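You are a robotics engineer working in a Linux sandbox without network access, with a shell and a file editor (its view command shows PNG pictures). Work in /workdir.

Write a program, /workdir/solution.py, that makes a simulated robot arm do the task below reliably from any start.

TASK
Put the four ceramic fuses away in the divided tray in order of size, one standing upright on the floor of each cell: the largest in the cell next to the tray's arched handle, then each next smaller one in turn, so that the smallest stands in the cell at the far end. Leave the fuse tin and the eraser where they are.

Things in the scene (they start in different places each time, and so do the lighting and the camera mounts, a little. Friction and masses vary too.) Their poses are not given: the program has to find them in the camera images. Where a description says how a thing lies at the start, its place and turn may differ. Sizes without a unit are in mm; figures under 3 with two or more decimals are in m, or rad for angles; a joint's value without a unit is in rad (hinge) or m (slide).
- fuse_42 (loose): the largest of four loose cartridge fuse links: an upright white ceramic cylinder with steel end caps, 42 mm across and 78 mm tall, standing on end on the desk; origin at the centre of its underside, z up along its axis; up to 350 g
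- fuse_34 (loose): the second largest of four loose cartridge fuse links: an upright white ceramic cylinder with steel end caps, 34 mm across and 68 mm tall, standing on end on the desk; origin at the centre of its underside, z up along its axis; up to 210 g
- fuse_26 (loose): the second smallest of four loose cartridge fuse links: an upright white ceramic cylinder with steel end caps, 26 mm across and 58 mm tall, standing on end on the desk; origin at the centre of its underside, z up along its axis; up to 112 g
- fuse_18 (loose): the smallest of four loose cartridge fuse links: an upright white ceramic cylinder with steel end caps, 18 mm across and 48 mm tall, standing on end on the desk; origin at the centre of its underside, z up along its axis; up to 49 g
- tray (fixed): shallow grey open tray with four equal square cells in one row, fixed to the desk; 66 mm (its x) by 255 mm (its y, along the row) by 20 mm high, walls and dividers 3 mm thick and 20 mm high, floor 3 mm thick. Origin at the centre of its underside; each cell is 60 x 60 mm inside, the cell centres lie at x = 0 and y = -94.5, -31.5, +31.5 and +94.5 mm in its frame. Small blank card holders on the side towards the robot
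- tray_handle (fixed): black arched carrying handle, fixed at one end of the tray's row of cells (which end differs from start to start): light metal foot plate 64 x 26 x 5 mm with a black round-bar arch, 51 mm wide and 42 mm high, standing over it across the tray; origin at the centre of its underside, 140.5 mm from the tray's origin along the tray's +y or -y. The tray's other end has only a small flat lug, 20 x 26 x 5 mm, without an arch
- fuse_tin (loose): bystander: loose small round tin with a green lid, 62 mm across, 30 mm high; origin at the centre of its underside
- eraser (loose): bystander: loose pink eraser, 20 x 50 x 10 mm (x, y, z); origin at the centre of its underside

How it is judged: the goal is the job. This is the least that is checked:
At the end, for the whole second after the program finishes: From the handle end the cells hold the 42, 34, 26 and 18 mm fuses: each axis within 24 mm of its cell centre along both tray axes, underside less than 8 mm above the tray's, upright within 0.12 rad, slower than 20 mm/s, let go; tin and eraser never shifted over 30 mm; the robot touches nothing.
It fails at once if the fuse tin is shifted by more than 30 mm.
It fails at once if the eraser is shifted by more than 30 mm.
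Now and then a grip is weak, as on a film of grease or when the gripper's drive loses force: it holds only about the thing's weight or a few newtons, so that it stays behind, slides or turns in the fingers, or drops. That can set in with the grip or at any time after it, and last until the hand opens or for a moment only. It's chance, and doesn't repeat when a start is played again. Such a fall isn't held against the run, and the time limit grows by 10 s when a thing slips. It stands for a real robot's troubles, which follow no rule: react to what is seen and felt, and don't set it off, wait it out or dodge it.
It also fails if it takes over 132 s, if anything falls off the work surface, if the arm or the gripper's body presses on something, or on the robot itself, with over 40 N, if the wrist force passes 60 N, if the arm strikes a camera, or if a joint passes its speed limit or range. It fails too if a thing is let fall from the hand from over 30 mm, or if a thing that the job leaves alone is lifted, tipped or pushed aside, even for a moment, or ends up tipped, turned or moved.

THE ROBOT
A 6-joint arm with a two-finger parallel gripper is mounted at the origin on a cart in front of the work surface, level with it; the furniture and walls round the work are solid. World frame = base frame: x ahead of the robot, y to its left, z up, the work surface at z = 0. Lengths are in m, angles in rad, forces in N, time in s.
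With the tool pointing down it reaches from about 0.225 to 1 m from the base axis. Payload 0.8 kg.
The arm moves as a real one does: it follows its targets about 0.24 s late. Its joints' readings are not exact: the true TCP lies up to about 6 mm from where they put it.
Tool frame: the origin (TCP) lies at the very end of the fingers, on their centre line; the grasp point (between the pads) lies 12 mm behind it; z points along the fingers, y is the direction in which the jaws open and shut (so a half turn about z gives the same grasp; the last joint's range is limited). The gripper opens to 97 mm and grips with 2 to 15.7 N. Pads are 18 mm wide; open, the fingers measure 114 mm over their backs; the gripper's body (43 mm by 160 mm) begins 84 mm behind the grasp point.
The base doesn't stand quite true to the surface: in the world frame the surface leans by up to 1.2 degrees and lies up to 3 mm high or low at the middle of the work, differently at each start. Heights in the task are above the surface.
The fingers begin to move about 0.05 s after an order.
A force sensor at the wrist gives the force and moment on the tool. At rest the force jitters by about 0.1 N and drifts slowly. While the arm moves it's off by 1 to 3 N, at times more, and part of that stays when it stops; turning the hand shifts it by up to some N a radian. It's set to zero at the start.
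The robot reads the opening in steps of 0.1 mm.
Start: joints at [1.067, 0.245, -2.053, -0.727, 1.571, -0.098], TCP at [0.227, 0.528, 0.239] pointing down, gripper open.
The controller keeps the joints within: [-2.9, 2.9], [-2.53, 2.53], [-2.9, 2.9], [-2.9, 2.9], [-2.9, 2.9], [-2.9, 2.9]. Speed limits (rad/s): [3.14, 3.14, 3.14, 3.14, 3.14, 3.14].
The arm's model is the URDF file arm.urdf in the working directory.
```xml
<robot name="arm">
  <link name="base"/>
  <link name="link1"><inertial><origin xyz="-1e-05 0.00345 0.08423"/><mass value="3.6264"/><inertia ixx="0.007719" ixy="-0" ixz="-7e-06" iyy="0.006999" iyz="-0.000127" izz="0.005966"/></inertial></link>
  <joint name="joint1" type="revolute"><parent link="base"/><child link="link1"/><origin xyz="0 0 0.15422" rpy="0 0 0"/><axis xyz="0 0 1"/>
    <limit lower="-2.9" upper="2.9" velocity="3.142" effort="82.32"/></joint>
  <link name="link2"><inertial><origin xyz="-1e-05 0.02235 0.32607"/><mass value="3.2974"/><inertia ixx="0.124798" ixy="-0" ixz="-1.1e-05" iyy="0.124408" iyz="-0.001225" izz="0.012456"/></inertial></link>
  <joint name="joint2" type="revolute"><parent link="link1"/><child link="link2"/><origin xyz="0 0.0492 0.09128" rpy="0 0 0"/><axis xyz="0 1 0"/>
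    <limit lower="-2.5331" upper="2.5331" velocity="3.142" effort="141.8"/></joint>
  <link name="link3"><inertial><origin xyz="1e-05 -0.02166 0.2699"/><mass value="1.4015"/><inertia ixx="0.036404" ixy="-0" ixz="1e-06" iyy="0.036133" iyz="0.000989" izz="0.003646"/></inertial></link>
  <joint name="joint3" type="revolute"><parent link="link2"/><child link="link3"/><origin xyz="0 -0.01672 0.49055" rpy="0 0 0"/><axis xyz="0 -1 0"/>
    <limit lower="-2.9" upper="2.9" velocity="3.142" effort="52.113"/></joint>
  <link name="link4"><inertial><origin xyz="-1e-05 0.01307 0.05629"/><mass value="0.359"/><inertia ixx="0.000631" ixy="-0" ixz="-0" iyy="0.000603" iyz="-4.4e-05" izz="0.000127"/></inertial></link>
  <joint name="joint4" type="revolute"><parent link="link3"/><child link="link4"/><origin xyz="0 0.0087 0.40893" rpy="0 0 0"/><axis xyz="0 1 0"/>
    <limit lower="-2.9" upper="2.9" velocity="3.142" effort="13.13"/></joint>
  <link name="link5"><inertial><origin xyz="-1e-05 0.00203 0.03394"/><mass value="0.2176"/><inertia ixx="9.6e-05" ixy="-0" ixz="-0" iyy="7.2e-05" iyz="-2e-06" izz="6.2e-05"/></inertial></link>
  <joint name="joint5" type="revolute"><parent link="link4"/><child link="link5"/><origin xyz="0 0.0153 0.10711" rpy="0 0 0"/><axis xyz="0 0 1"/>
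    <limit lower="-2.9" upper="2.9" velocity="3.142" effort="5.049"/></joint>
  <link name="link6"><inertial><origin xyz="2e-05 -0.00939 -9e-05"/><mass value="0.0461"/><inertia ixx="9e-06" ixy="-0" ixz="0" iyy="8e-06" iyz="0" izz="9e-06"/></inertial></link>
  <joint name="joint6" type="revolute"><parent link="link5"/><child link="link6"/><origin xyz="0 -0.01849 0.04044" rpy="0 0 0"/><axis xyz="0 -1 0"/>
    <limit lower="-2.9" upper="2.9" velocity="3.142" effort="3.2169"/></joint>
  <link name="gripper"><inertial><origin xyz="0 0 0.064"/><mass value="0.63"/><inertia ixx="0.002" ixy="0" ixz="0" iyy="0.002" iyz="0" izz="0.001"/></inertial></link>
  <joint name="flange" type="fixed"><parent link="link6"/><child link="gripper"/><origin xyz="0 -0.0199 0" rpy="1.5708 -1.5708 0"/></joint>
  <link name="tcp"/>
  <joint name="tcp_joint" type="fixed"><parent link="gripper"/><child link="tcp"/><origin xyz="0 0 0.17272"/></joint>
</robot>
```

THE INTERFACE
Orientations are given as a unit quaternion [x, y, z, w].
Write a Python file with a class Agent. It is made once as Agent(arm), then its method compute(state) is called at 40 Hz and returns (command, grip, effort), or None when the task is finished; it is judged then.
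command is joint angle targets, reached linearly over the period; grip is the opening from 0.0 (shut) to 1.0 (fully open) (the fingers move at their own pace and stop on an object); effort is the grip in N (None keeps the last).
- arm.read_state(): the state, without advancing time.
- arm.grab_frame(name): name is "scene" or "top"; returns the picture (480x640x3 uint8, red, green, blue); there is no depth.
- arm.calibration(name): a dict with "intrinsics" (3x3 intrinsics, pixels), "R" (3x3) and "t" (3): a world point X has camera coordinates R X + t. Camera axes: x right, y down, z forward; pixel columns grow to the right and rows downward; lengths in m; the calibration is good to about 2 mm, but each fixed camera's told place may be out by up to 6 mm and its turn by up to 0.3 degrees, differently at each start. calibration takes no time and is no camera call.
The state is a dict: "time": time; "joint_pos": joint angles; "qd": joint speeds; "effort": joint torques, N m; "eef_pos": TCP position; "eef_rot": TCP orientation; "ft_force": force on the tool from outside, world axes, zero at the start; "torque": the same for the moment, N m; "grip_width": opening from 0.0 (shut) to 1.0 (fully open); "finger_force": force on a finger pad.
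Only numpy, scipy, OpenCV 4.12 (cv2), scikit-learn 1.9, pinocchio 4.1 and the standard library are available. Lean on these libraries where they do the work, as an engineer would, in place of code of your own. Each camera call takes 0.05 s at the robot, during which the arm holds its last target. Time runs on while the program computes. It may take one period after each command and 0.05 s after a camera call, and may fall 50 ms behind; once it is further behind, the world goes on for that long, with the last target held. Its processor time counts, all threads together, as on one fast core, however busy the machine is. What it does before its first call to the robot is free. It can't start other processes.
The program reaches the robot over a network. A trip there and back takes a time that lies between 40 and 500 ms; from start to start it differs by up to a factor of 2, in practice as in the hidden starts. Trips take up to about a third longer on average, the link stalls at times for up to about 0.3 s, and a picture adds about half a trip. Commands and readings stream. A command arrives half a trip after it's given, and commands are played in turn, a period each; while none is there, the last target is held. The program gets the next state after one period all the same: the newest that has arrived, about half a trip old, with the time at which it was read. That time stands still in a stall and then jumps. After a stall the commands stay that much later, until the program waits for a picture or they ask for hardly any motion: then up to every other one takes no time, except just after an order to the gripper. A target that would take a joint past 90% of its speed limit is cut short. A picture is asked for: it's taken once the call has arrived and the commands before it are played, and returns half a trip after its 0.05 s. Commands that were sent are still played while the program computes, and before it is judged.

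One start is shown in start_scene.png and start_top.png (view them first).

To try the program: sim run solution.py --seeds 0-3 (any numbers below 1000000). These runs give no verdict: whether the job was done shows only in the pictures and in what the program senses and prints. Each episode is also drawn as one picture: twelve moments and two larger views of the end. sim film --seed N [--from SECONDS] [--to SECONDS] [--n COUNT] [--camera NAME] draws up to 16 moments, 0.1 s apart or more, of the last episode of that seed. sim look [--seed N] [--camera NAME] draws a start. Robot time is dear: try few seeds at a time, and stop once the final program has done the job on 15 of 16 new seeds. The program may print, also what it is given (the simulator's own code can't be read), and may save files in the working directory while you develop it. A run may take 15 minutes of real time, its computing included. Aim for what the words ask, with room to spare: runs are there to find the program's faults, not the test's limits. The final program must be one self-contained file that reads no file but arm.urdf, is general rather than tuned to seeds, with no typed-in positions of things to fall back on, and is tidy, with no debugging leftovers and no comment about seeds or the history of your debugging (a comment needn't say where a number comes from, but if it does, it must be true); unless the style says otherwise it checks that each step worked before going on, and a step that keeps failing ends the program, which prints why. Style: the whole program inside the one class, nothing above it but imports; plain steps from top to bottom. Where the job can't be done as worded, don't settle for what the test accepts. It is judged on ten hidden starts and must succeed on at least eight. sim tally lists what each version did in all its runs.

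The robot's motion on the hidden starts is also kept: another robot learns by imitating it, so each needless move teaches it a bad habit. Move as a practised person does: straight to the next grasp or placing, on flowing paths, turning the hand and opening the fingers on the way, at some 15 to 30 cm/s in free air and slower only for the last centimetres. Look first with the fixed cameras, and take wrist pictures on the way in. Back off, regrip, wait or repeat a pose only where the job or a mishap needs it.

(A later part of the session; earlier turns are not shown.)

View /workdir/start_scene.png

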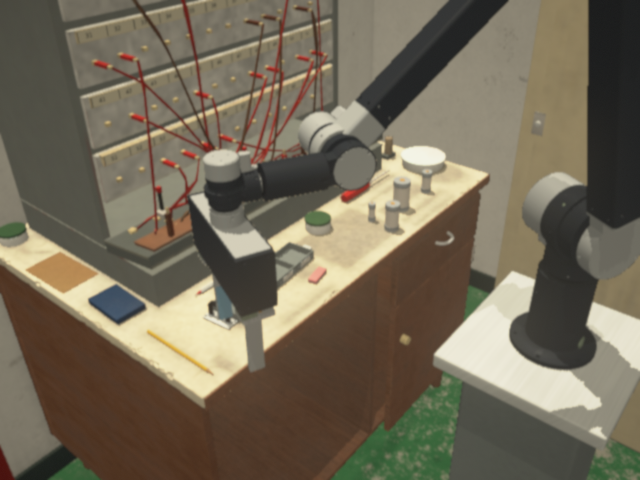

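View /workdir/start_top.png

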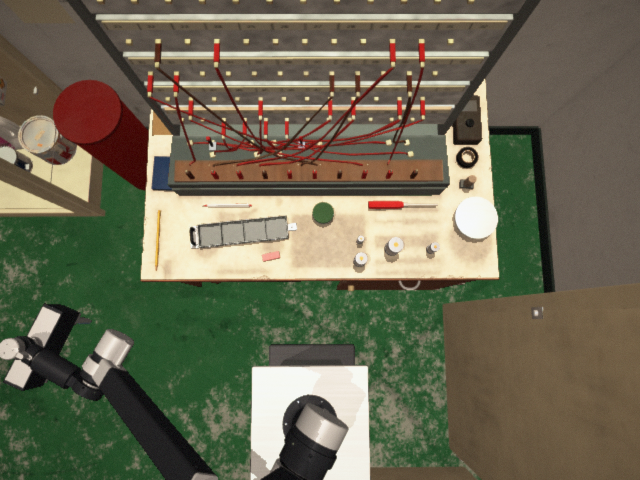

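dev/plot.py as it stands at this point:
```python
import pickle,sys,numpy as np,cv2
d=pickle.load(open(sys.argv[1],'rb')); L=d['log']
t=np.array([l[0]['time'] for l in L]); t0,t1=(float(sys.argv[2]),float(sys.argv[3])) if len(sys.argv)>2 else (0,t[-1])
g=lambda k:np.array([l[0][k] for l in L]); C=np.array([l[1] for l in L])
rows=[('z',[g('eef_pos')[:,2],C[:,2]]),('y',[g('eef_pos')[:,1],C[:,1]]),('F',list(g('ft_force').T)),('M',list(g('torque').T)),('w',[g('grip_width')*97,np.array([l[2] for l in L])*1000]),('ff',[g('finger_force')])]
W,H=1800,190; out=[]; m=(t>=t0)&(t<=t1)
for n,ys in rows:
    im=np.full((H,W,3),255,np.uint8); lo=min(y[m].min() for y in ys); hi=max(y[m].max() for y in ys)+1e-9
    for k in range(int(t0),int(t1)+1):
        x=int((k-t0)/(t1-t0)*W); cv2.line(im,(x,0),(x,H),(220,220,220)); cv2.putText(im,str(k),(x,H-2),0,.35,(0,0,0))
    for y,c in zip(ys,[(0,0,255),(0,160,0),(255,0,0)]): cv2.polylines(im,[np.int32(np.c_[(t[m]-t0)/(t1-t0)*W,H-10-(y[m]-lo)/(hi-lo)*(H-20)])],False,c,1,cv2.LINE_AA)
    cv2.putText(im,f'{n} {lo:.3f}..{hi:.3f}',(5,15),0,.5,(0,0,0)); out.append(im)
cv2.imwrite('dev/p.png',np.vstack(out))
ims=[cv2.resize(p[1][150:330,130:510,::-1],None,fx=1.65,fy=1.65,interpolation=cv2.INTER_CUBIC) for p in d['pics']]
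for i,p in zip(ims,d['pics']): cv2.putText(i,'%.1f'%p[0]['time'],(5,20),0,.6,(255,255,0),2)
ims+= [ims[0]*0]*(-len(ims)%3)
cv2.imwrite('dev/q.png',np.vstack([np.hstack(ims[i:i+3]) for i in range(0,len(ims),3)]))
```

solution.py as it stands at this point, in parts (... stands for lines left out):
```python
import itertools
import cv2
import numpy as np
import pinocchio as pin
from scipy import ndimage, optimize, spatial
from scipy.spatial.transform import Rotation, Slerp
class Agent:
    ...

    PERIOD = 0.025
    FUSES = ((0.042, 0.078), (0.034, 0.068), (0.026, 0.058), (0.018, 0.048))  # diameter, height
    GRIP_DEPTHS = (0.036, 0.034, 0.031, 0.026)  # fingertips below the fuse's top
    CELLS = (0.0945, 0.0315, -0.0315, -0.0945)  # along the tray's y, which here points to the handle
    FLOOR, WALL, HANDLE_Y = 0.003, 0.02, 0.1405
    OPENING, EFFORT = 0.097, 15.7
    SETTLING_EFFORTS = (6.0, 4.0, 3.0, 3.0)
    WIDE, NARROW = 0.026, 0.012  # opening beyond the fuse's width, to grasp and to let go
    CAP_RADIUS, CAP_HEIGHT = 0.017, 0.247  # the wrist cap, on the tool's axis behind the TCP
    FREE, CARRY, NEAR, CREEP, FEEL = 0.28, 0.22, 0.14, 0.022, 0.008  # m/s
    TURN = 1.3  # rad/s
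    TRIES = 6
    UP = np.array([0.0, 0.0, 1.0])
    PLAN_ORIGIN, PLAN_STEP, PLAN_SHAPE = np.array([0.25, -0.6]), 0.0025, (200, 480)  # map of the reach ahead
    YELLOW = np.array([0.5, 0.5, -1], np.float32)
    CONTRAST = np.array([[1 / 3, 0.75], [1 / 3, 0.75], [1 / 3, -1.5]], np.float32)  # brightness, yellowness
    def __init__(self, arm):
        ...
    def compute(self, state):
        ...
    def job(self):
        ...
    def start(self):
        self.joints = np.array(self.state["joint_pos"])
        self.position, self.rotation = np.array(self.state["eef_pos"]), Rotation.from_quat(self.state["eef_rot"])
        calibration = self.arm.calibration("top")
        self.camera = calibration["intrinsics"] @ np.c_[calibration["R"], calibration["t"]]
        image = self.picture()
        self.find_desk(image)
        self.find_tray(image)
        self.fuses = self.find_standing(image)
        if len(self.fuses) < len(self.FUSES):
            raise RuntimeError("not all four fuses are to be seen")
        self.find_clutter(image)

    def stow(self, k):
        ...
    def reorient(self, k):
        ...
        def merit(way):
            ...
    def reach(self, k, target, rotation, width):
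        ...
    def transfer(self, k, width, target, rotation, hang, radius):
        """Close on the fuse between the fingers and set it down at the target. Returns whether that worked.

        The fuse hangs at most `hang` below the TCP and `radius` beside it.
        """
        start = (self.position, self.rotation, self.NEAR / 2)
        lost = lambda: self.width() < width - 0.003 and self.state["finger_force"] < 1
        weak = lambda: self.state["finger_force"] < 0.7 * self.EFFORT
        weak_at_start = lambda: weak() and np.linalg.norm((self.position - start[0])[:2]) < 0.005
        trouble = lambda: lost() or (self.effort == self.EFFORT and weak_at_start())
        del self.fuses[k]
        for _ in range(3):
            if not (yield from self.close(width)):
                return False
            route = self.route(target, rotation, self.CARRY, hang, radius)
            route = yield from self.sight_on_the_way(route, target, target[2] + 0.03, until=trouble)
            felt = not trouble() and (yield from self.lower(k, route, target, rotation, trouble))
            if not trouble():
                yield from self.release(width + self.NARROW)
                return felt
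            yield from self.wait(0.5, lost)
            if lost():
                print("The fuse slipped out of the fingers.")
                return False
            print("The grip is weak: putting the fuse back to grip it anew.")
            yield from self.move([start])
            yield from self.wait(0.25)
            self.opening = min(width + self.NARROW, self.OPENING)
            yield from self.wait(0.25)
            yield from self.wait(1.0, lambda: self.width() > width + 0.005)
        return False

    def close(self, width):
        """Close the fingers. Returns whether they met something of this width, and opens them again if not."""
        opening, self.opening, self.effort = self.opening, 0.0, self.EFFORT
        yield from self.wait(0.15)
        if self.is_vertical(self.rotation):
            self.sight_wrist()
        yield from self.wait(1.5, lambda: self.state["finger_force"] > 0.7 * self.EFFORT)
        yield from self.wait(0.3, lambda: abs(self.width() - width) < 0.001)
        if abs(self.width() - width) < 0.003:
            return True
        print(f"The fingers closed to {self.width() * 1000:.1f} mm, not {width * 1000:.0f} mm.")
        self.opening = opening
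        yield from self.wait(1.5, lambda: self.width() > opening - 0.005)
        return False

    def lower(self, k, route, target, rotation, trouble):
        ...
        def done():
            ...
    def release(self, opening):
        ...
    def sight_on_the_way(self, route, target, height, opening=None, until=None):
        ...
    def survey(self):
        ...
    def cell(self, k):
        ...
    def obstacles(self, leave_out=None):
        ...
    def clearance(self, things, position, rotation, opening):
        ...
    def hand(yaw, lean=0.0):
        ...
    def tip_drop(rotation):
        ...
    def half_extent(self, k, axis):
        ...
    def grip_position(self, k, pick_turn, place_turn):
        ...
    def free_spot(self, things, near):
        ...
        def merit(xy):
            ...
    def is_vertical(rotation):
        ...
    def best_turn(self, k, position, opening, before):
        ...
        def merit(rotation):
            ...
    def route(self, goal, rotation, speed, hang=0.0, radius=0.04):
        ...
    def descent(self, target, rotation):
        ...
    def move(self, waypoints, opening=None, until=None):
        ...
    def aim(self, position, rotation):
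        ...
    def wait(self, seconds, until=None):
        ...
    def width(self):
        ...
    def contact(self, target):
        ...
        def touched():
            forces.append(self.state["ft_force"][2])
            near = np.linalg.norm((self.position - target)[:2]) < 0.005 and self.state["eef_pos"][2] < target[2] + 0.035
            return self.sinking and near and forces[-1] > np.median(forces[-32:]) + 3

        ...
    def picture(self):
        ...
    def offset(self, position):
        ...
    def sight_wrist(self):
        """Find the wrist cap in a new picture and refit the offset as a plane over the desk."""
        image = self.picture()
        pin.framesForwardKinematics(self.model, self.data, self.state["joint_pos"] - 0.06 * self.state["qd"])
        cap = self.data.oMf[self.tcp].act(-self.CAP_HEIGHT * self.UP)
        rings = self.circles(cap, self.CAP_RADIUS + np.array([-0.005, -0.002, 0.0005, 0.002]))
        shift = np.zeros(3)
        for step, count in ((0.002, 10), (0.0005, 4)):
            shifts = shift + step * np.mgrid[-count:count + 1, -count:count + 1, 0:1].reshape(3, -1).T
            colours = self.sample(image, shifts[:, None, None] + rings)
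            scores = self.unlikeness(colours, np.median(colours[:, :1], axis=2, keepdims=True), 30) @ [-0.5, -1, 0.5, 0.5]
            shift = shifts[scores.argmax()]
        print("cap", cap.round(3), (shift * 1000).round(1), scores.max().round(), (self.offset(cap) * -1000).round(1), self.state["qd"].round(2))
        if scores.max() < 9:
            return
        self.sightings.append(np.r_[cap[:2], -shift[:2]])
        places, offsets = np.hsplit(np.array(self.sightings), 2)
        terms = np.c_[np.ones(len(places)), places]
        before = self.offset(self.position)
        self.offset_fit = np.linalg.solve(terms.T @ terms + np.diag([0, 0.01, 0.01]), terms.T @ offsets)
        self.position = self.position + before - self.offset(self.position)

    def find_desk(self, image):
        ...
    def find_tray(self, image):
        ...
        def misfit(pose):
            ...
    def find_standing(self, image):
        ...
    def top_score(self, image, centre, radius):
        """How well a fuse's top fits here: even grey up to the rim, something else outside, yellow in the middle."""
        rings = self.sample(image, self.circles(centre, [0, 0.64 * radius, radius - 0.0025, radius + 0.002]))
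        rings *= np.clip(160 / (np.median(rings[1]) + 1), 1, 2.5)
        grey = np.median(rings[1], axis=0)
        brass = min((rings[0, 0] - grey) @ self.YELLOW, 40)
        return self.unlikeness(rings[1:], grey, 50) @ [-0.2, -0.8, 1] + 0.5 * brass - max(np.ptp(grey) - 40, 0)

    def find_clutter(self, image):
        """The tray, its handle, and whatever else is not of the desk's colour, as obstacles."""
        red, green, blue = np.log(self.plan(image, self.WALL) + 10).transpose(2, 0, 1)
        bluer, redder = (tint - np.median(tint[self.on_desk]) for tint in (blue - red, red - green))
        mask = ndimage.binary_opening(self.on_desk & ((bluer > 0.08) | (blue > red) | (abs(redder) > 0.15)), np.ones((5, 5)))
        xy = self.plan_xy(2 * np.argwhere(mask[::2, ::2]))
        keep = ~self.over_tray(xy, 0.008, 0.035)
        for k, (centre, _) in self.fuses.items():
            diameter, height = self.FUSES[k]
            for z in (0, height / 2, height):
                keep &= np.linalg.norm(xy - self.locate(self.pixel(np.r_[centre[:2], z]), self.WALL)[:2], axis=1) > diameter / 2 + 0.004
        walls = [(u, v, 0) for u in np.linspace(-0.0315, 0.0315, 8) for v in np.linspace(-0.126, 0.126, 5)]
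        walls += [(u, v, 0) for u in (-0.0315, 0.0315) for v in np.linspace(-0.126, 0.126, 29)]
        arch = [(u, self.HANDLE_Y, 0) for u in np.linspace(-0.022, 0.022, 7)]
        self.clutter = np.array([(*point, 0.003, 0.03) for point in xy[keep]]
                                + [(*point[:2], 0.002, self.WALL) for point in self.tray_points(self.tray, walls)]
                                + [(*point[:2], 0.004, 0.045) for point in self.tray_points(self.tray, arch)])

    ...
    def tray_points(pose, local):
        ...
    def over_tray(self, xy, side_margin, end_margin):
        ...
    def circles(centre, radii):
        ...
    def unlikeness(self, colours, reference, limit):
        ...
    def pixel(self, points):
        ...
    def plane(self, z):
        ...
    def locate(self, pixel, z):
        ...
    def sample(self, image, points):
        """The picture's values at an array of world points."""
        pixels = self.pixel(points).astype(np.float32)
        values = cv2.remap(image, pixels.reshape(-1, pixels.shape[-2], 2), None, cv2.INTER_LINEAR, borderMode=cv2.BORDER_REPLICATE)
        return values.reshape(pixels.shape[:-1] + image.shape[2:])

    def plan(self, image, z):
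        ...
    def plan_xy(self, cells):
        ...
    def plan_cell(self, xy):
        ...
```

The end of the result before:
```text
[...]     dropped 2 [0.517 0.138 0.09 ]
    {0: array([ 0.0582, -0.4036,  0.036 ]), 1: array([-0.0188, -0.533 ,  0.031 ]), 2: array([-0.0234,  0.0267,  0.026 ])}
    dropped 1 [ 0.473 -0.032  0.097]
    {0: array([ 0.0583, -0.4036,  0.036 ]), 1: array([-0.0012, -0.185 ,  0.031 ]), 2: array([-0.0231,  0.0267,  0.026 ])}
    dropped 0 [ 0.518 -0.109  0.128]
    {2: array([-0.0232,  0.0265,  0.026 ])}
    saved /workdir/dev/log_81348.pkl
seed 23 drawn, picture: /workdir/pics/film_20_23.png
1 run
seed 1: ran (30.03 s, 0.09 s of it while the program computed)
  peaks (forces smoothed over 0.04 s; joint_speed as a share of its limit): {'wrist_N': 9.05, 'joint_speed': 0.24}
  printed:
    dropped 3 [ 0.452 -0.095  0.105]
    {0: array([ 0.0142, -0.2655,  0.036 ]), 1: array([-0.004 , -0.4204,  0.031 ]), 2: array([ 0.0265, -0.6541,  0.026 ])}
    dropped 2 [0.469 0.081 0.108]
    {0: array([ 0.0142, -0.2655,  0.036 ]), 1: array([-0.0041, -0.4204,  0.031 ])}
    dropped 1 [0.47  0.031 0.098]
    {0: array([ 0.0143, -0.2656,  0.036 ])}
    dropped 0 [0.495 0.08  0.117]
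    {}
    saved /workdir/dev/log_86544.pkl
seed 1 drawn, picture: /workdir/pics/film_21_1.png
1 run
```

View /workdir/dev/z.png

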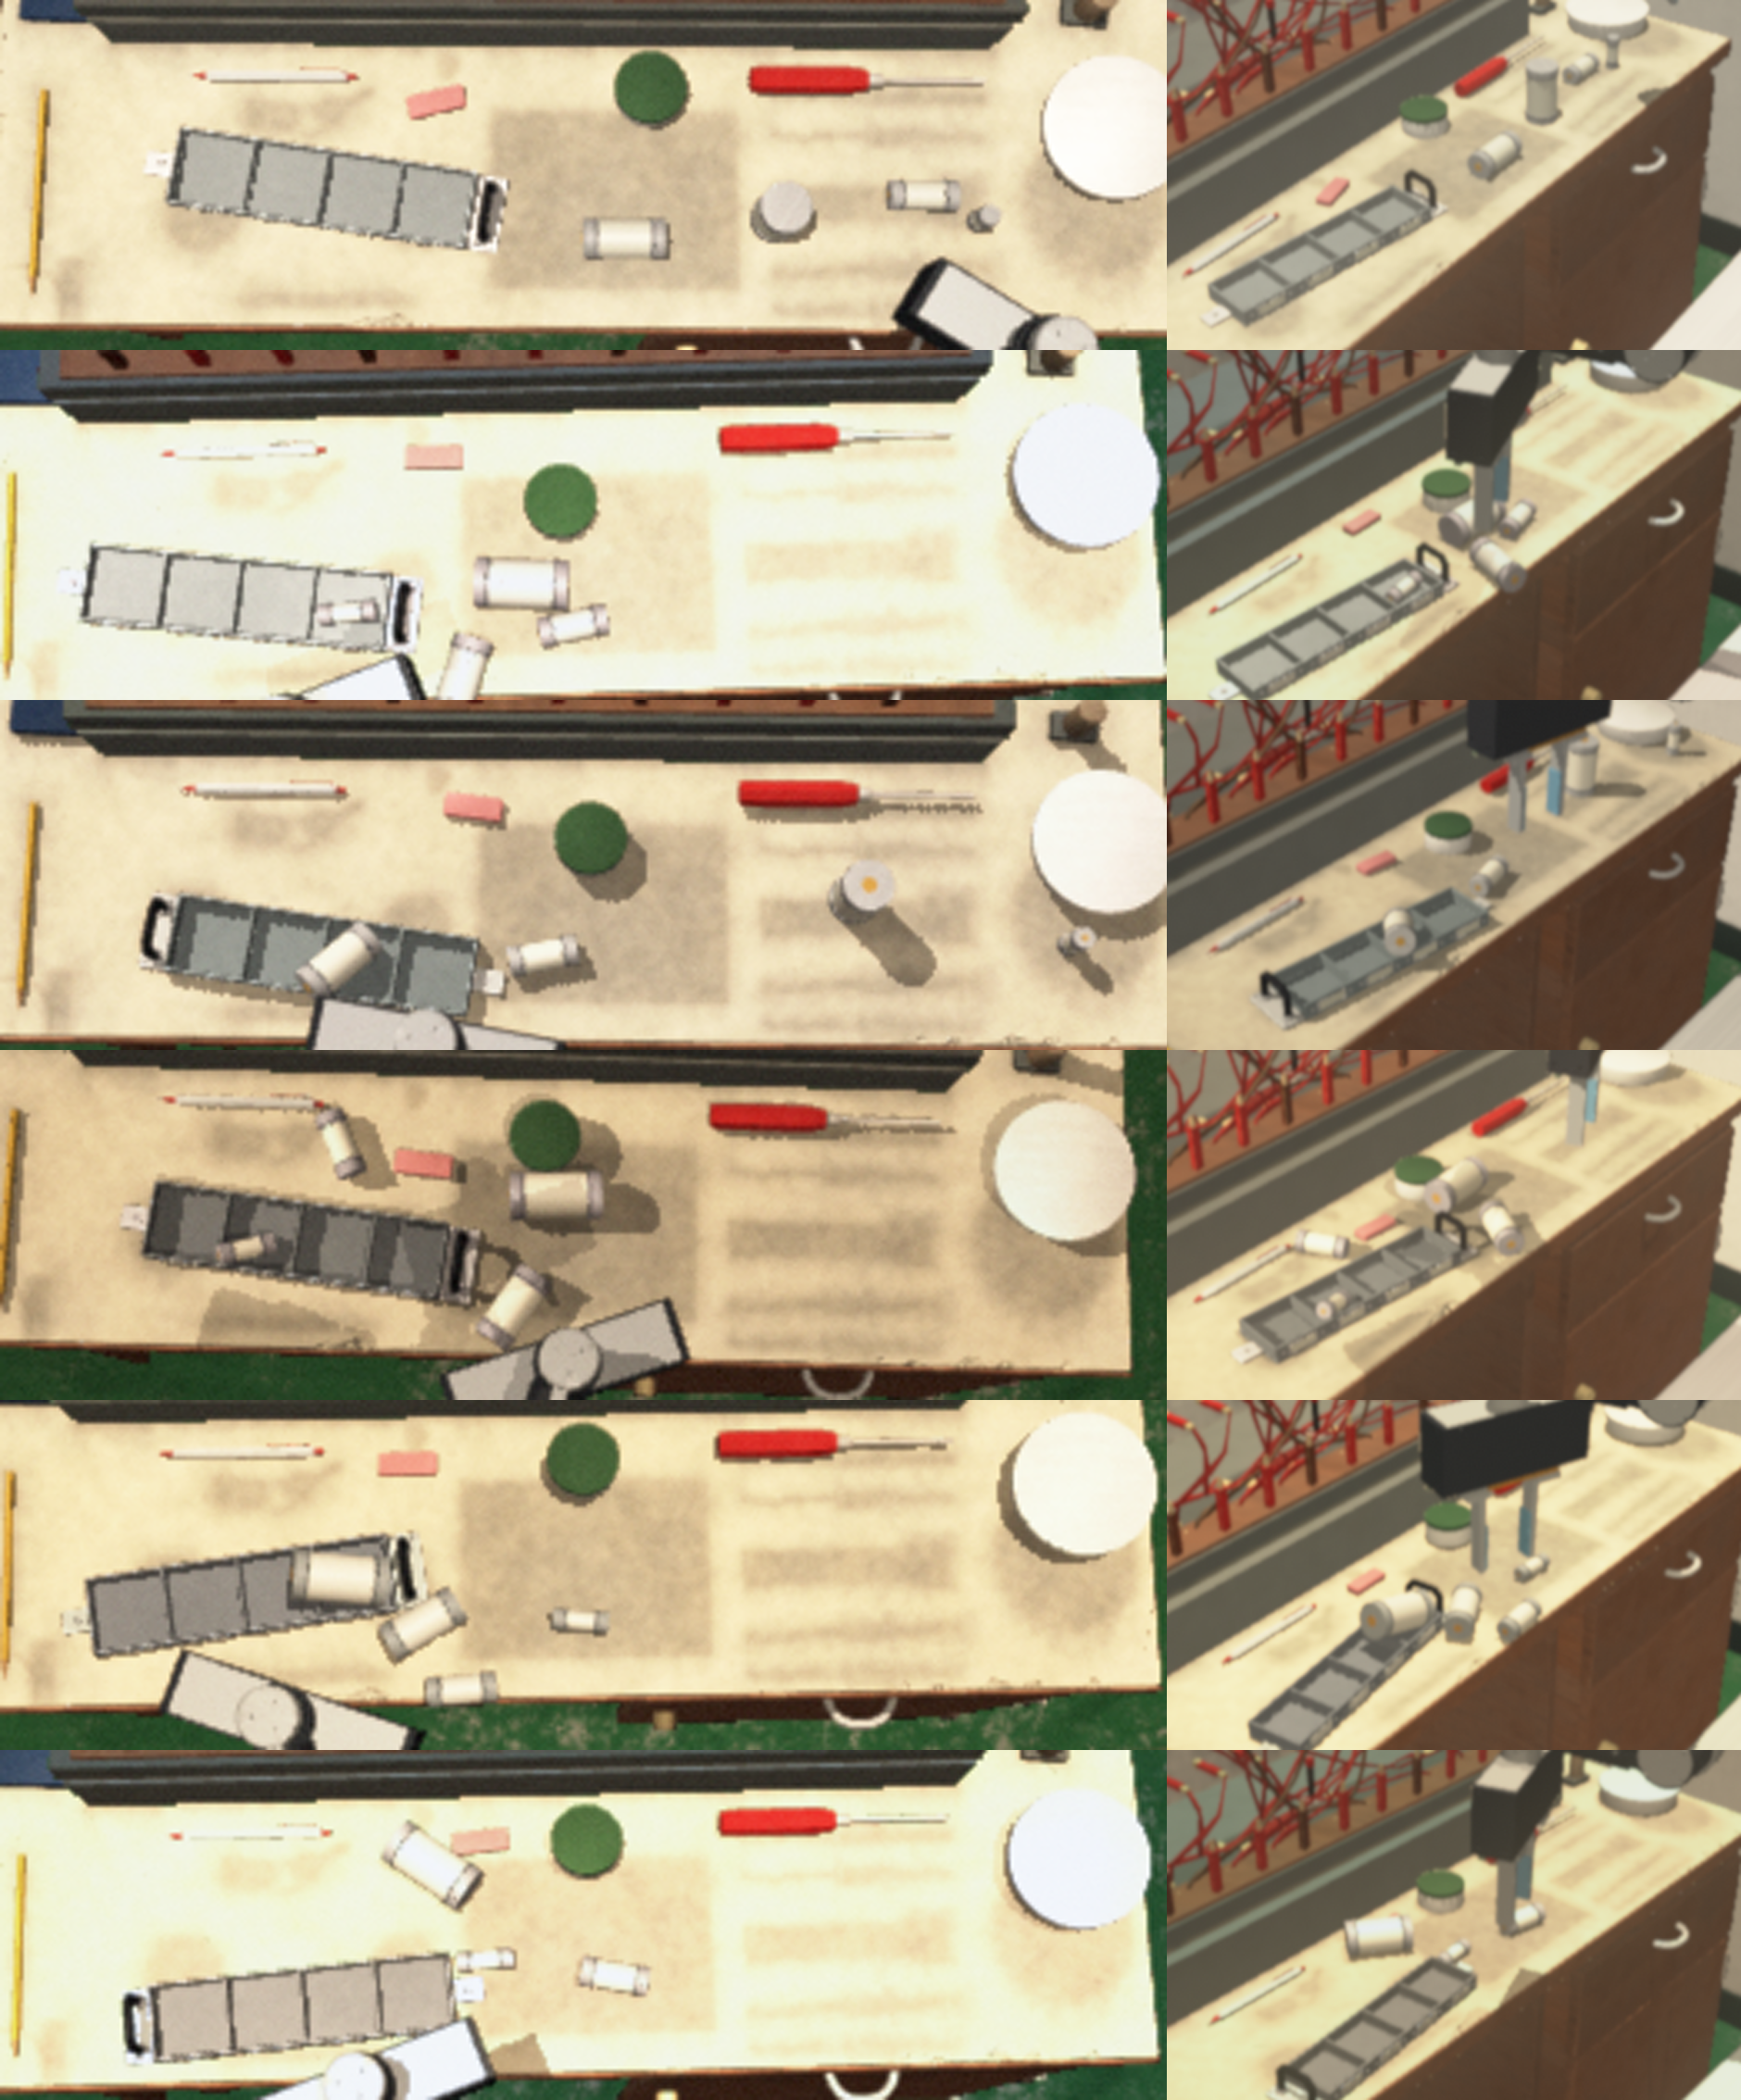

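```bash
cd /workdir; python dev/plot.py dev/drops/log_61175.pkl
```

View /workdir/dev/p.png

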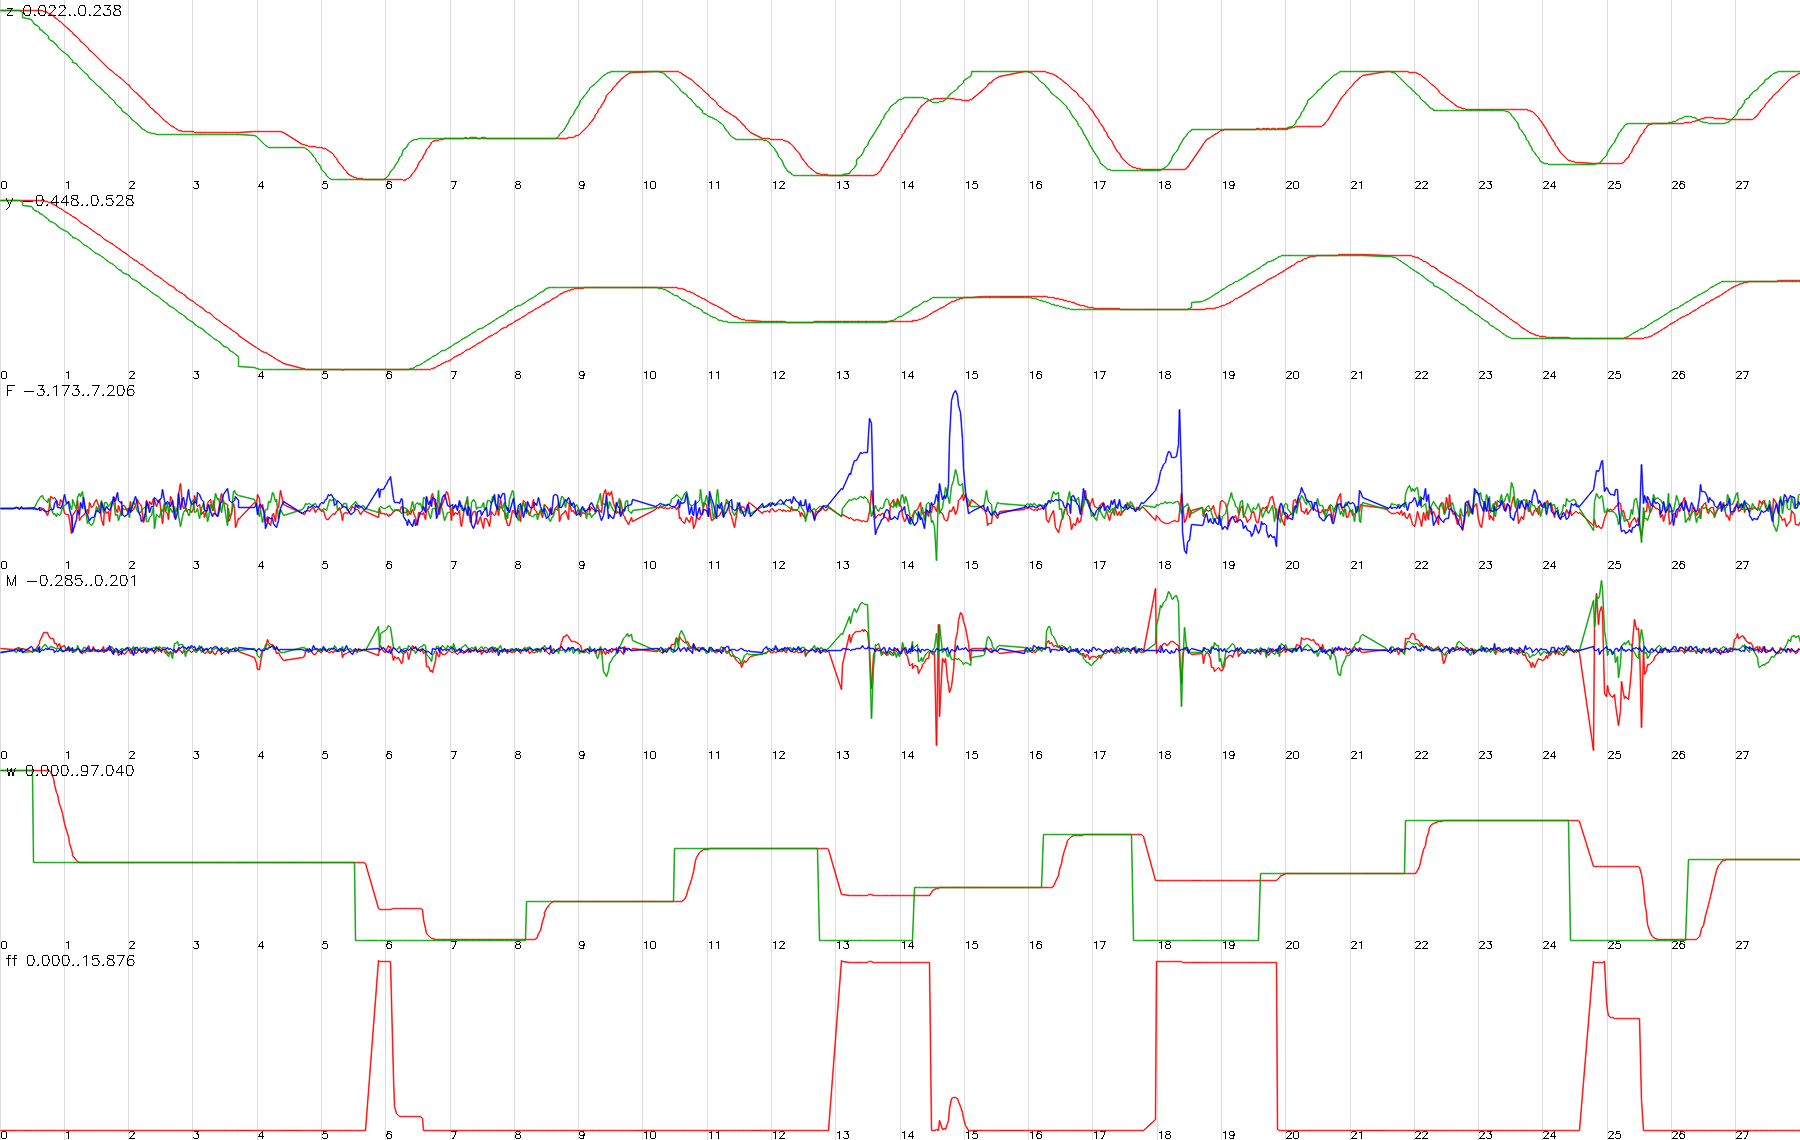

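```bash
cd /workdir; python - <<'E'
s=open('solution.py').read()
def rep(a,b,n=1):
    global s
    assert a in s,a
    s=s.replace(a,b) if n==0 else s.replace(a,b,n)
rep("0.7 * self.EFFORT","0.9 * self.EFFORT",0)
rep("(6.0, 4.0, 3.0, 3.0)","(6.0, 5.0, 4.0, 4.0)")
rep("forces[-1] > np.median(forces[-32:]) + 3","min(forces[-2:]) > np.median(forces[-32:]) + 3.5")
rep("target[2] + 0.035","target[2] + 0.028")
rep("        image = self.picture()\n        self.find_desk","        image = self.first_image = self.picture()\n        self.find_desk")
rep('''    def find_clutter(self''','''    def find_fallen(self, image, k):
        """A fuse that lies or stands upside down, sought where the picture differs from the first. None if not found."""
        diameter, height = self.FUSES[k]
        change = np.linalg.norm(cv2.blur(image - self.first_image, (3, 3)) @ self.CONTRAST, axis=2)
        (front, right), (back, left) = self.desk
        grid = np.mgrid[front - 0.01:back:0.003, right:left:0.003].reshape(2, -1).T
        grid = grid[self.sample(change, np.c_[grid, np.full(len(grid), diameter)][:, None])[:, 0] > 10]
        for other, (centre, _) in self.fuses.items():
            grid = grid[np.linalg.norm(grid - centre[:2], axis=1) > self.FUSES[other][0] / 2 + diameter / 4]
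        if not len(grid):
            return None
        poses = np.c_[np.repeat(grid, 18, axis=0), np.tile(np.radians(np.arange(0, 180, 10)), len(grid))]
        poses = poses[np.argsort(-self.lying_score(image, k, poses, 1))[:1500]]
        pose = poses[self.lying_score(image, k, poses, 5).argmax()]
        poses = pose + np.mgrid[-3:4, -3:4, -3:4].reshape(3, -1).T * (0.001, 0.001, 0.03)
        lying = self.lying_score(image, k, poses, 9)
        x, y, yaw = poses[lying.argmax()]
        rings = np.c_[grid, np.full(len(grid), height)][:, None, None] + self.circles(0, [diameter / 4, diameter / 2 - 0.003, diameter / 2 + 0.003])
        colours = self.sample(image, rings)
        grey = np.median(colours[:, :1], axis=2, keepdims=True)
        inverted = self.unlikeness(colours, grey, 40) @ [-1, -1, 1] * (grey[:, 0, 0, 2] > 0.75 * grey[:, 0, 0, 0])
        self.dbg = (lying.max(), inverted.max())
        if inverted.max() / 18 > max(lying.max() / 1.0, 1):
            return np.r_[grid[inverted.argmax()], height / 2], -self.UP
        if lying.max() < 0.6:
            return None
        axis = np.array([np.cos(yaw), np.sin(yaw), 0])
        return np.array([x, y, self.lying_height(k, np.array([x, y]))]), axis if axis @ self.likely_tops[k] > 0 else -axis

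    def lying_height(self, k, xy):
        return self.FUSES[k][0] / 2 + 0.6 * self.WALL * self.over_tray(xy, 0, 0)

    def lying_score(self, image, k, poses, count):
        """How well a lying fuse fits each x, y and yaw: a cream body between two grey caps, within a clear outline."""
        radius, half = np.array(self.FUSES[k]) / 2
        spread = (np.arange(count) + 0.5) / count * 2 - 1
        across = lambda u, z: [[(end * u, 0.6 * radius * v, z) for v in spread] for end in (-1, 1)]
        along = lambda v: [[(0.9 * half * u, side * v, 0) for u in spread] for side in (-1, 1)]
        model = np.array([across(0.66 * half - 0.004, radius), across(0.83 * half, radius), across(half + 0.004, radius / 2),
                          along(radius - 0.004), along(radius + 0.003)])
        x, y, yaw = poses.T[..., None, None, None]
        u, v, z = np.moveaxis(model, -1, 0)
        points = np.stack([x + u * np.cos(yaw) - v * np.sin(yaw), y + u * np.sin(yaw) + v * np.cos(yaw),
                           z + self.lying_height(k, poses[:, :2])[:, None, None, None]], axis=-1)
        body, caps, beyond, flanks, beside = np.moveaxis(self.sample(100 * np.log(image + 20), points), 1, 0)
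        steps = ((body - caps) @ self.CONTRAST).mean(axis=2)
        cues = np.c_[(steps @ [0.4, 1]).clip(-20, 20) * 1.5, self.unlikeness(caps, beyond, 20), self.unlikeness(flanks, beside, 20)]
        return np.arcsinh(cues / 5).mean(axis=1) - 0.04 * np.maximum(np.ptp(caps.mean(axis=(1, 2)), axis=1) - 12, 0)

    def find_clutter(self''')
rep('''        values = cv2.remap(image, pixels.reshape(-1, pixels.shape[-2], 2), None, cv2.INTER_LINEAR, borderMode=cv2.BORDER_REPLICATE)
        return values.reshape(pixels.shape[:-1] + image.shape[2:])
''','''        rows = np.array_split(pixels.reshape(1, -1, 2), 1 + pixels.size // 60000, axis=1)  # remap takes under 32767 points a row
        values = np.hstack([cv2.remap(image, row, None, cv2.INTER_LINEAR, borderMode=cv2.BORDER_REPLICATE) for row in rows])
        return values.reshape(pixels.shape[:-1] + image.shape[2:])
''')
open('solution.py','w').write(s)
E
cat > dev/t5.py <<'E'
import sys,pickle,glob,time; sys.path.insert(0,'.')
from solution import *
o=[]
for f in sorted(glob.glob('dev/drops/*')):
  d=pickle.load(open(f,'rb')); P=d['pics']; a=Agent(None); cal=d['cal']['top']; a.camera=cal["intrinsics"] @ np.c_[cal["R"], cal["t"]]
  im=a.first_image=P[0][1].astype(np.float32); a.find_desk(im); a.find_tray(im); a.likely_tops=[np.array([0,1,0])]*4
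  for i,(s,_) in enumerate(P):
    if 'scene' not in s: continue
    im=P[i-1][1].astype(np.float32); a.fuses=a.find_standing(im); msg=[f[-9:-4],i,{k:int(a.scores[k].max()) for k in a.fuses}]
    for k in range(4):
      if k not in a.fuses:
        t=time.process_time(); r=a.find_fallen(im,k); msg.append((k,'%.2f %.0f'%a.dbg,'none' if r is None else 'inv' if r[1][2] else 'ly',round(time.process_time()-t,1)))
        if r: a.fuses[k]=r
    print(*msg)
    b=cv2.resize(P[i-1][1][...,::-1],None,fx=2,fy=2,interpolation=cv2.INTER_CUBIC); px=lambda p:np.int32(((a.pixel(p)+.5)*2-.5)*8)
    for k,(c,ax) in a.fuses.items():
      dd,h=a.FUSES[k]; n=np.cross(ax,a.UP)
      pts=a.circles(c+[0,0,h/2],[dd/2])[0] if ax[2] else np.array([c+u*h/2*ax+v*dd/2*n for u,v in((1,1),(1,-1),(-1,-1),(-1,1))])
      cv2.polylines(b,[px(pts)],True,(255,0,0) if ax[2]>0 else (0,0,255),1,cv2.LINE_AA,3)
    o.append(b[380:590,330:970])
o+=[o[0]*0]*(-len(o)%3)
cv2.imwrite('dev/z.png',np.vstack([np.hstack(o[i:i+3]) for i in range(0,len(o),3)]))
E
OMP_NUM_THREADS=1 python dev/t5.py
```

View /workdir/dev/z.png

```text
21596 2 {1: 60, 2: 57, 3: 54} (0, '2.02 15', 'ly', 0.2)
21596 4 {1: 60, 2: 57, 3: 54} (0, '1.96 28', 'ly', 0.1)
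21596 6 {1: 60, 2: 56} (0, '2.03 28', 'ly', 0.2) (3, '1.97 20', 'ly', 0.1)
21596 8 {1: 60, 2: 56} (0, '2.01 29', 'ly', 0.1) (3, '1.95 30', 'ly', 0.1)
21596 10 {2: 57} (0, '1.79 29', 'ly', 0.2) (1, '1.91 21', 'ly', 0.1) (3, '1.90 29', 'ly', 0.1)
21596 12 {} (0, '2.04 28', 'ly', 0.2) (1, '1.96 22', 'ly', 0.2) (2, '2.01 17', 'ly', 0.2) (3, '1.94 28', 'ly', 0.2)
58230 4 {0: 63, 1: 55, 2: 50} (3, '2.17 20', 'ly', 0.2)
58230 7 {0: 63, 1: 56} (2, '1.94 18', 'ly', 0.2) (3, '2.05 20', 'ly', 0.2)
58230 10 {0: 63} (1, '2.00 16', 'ly', 0.2) (2, '1.96 18', 'ly', 0.2) (3, '2.09 23', 'ly', 0.2)
58230 13 {} (0, '2.08 16', 'ly', 0.3) (1, '1.94 17', 'ly', 0.2) (2, '2.04 19', 'ly', 0.2) (3, '2.04 23', 'ly', 0.2)
61175 4 {0: 55, 1: 61, 2: 55, 3: 59}
61175 8 {0: 55, 1: 61, 3: 59} (2, '2.08 19', 'ly', 0.3)
61175 11 {0: 55, 3: 59} (1, '2.13 15', 'ly', 0.3) (2, '2.16 17', 'ly', 0.3)
61175 14 {0: 55, 3: 59} (1, '2.14 14', 'ly', 0.3) (2, '1.98 18', 'ly', 0.3)
81348 4 {0: 57, 1: 59, 2: 58, 3: 28}
81348 7 {0: 57, 1: 59, 2: 30} (3, '2.15 22', 'ly', 0.6)
81348 10 {0: 57, 1: 58, 2: 33} (3, '2.13 23', 'ly', 0.7)
81348 13 {2: 31} (0, '2.03 27', 'ly', 0.8) (1, '2.07 16', 'ly', 0.8) (3, '2.15 21', 'ly', 0.8)
86544 4 {0: 55, 1: 54, 2: 53} (3, '1.83 19', 'ly', 0.1)
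86544 7 {0: 55, 1: 54} (2, '2.03 18', 'ly', 0.2) (3, '1.89 19', 'ly', 0.2)
86544 10 {0: 55} (1, '1.87 16', 'ly', 0.2) (2, '1.87 17', 'ly', 0.2) (3, '1.87 19', 'ly', 0.2)
86544 13 {} (0, '2.09 18', 'ly', 0.3) (1, '2.09 15', 'ly', 0.3) (2, '2.00 18', 'ly', 0.3) (3, '2.12 20', 'ly', 0.3)
94376 4 {0: 60, 1: 60, 2: 58} (3, '2.13 20', 'ly', 0.1)
94376 7 {0: 60, 1: 60} (2, '1.79 18', 'ly', 0.1) (3, '1.90 22', 'ly', 0.1)
94376 10 {0: 60, 1: 30} (2, '2.09 18', 'ly', 0.2) (3, '2.22 22', 'ly', 0.2)
94376 13 {1: 30} (0, '2.01 30', 'ly', 0.2) (2, '2.03 19', 'ly', 0.2) (3, '2.07 22', 'ly', 0.2)
```

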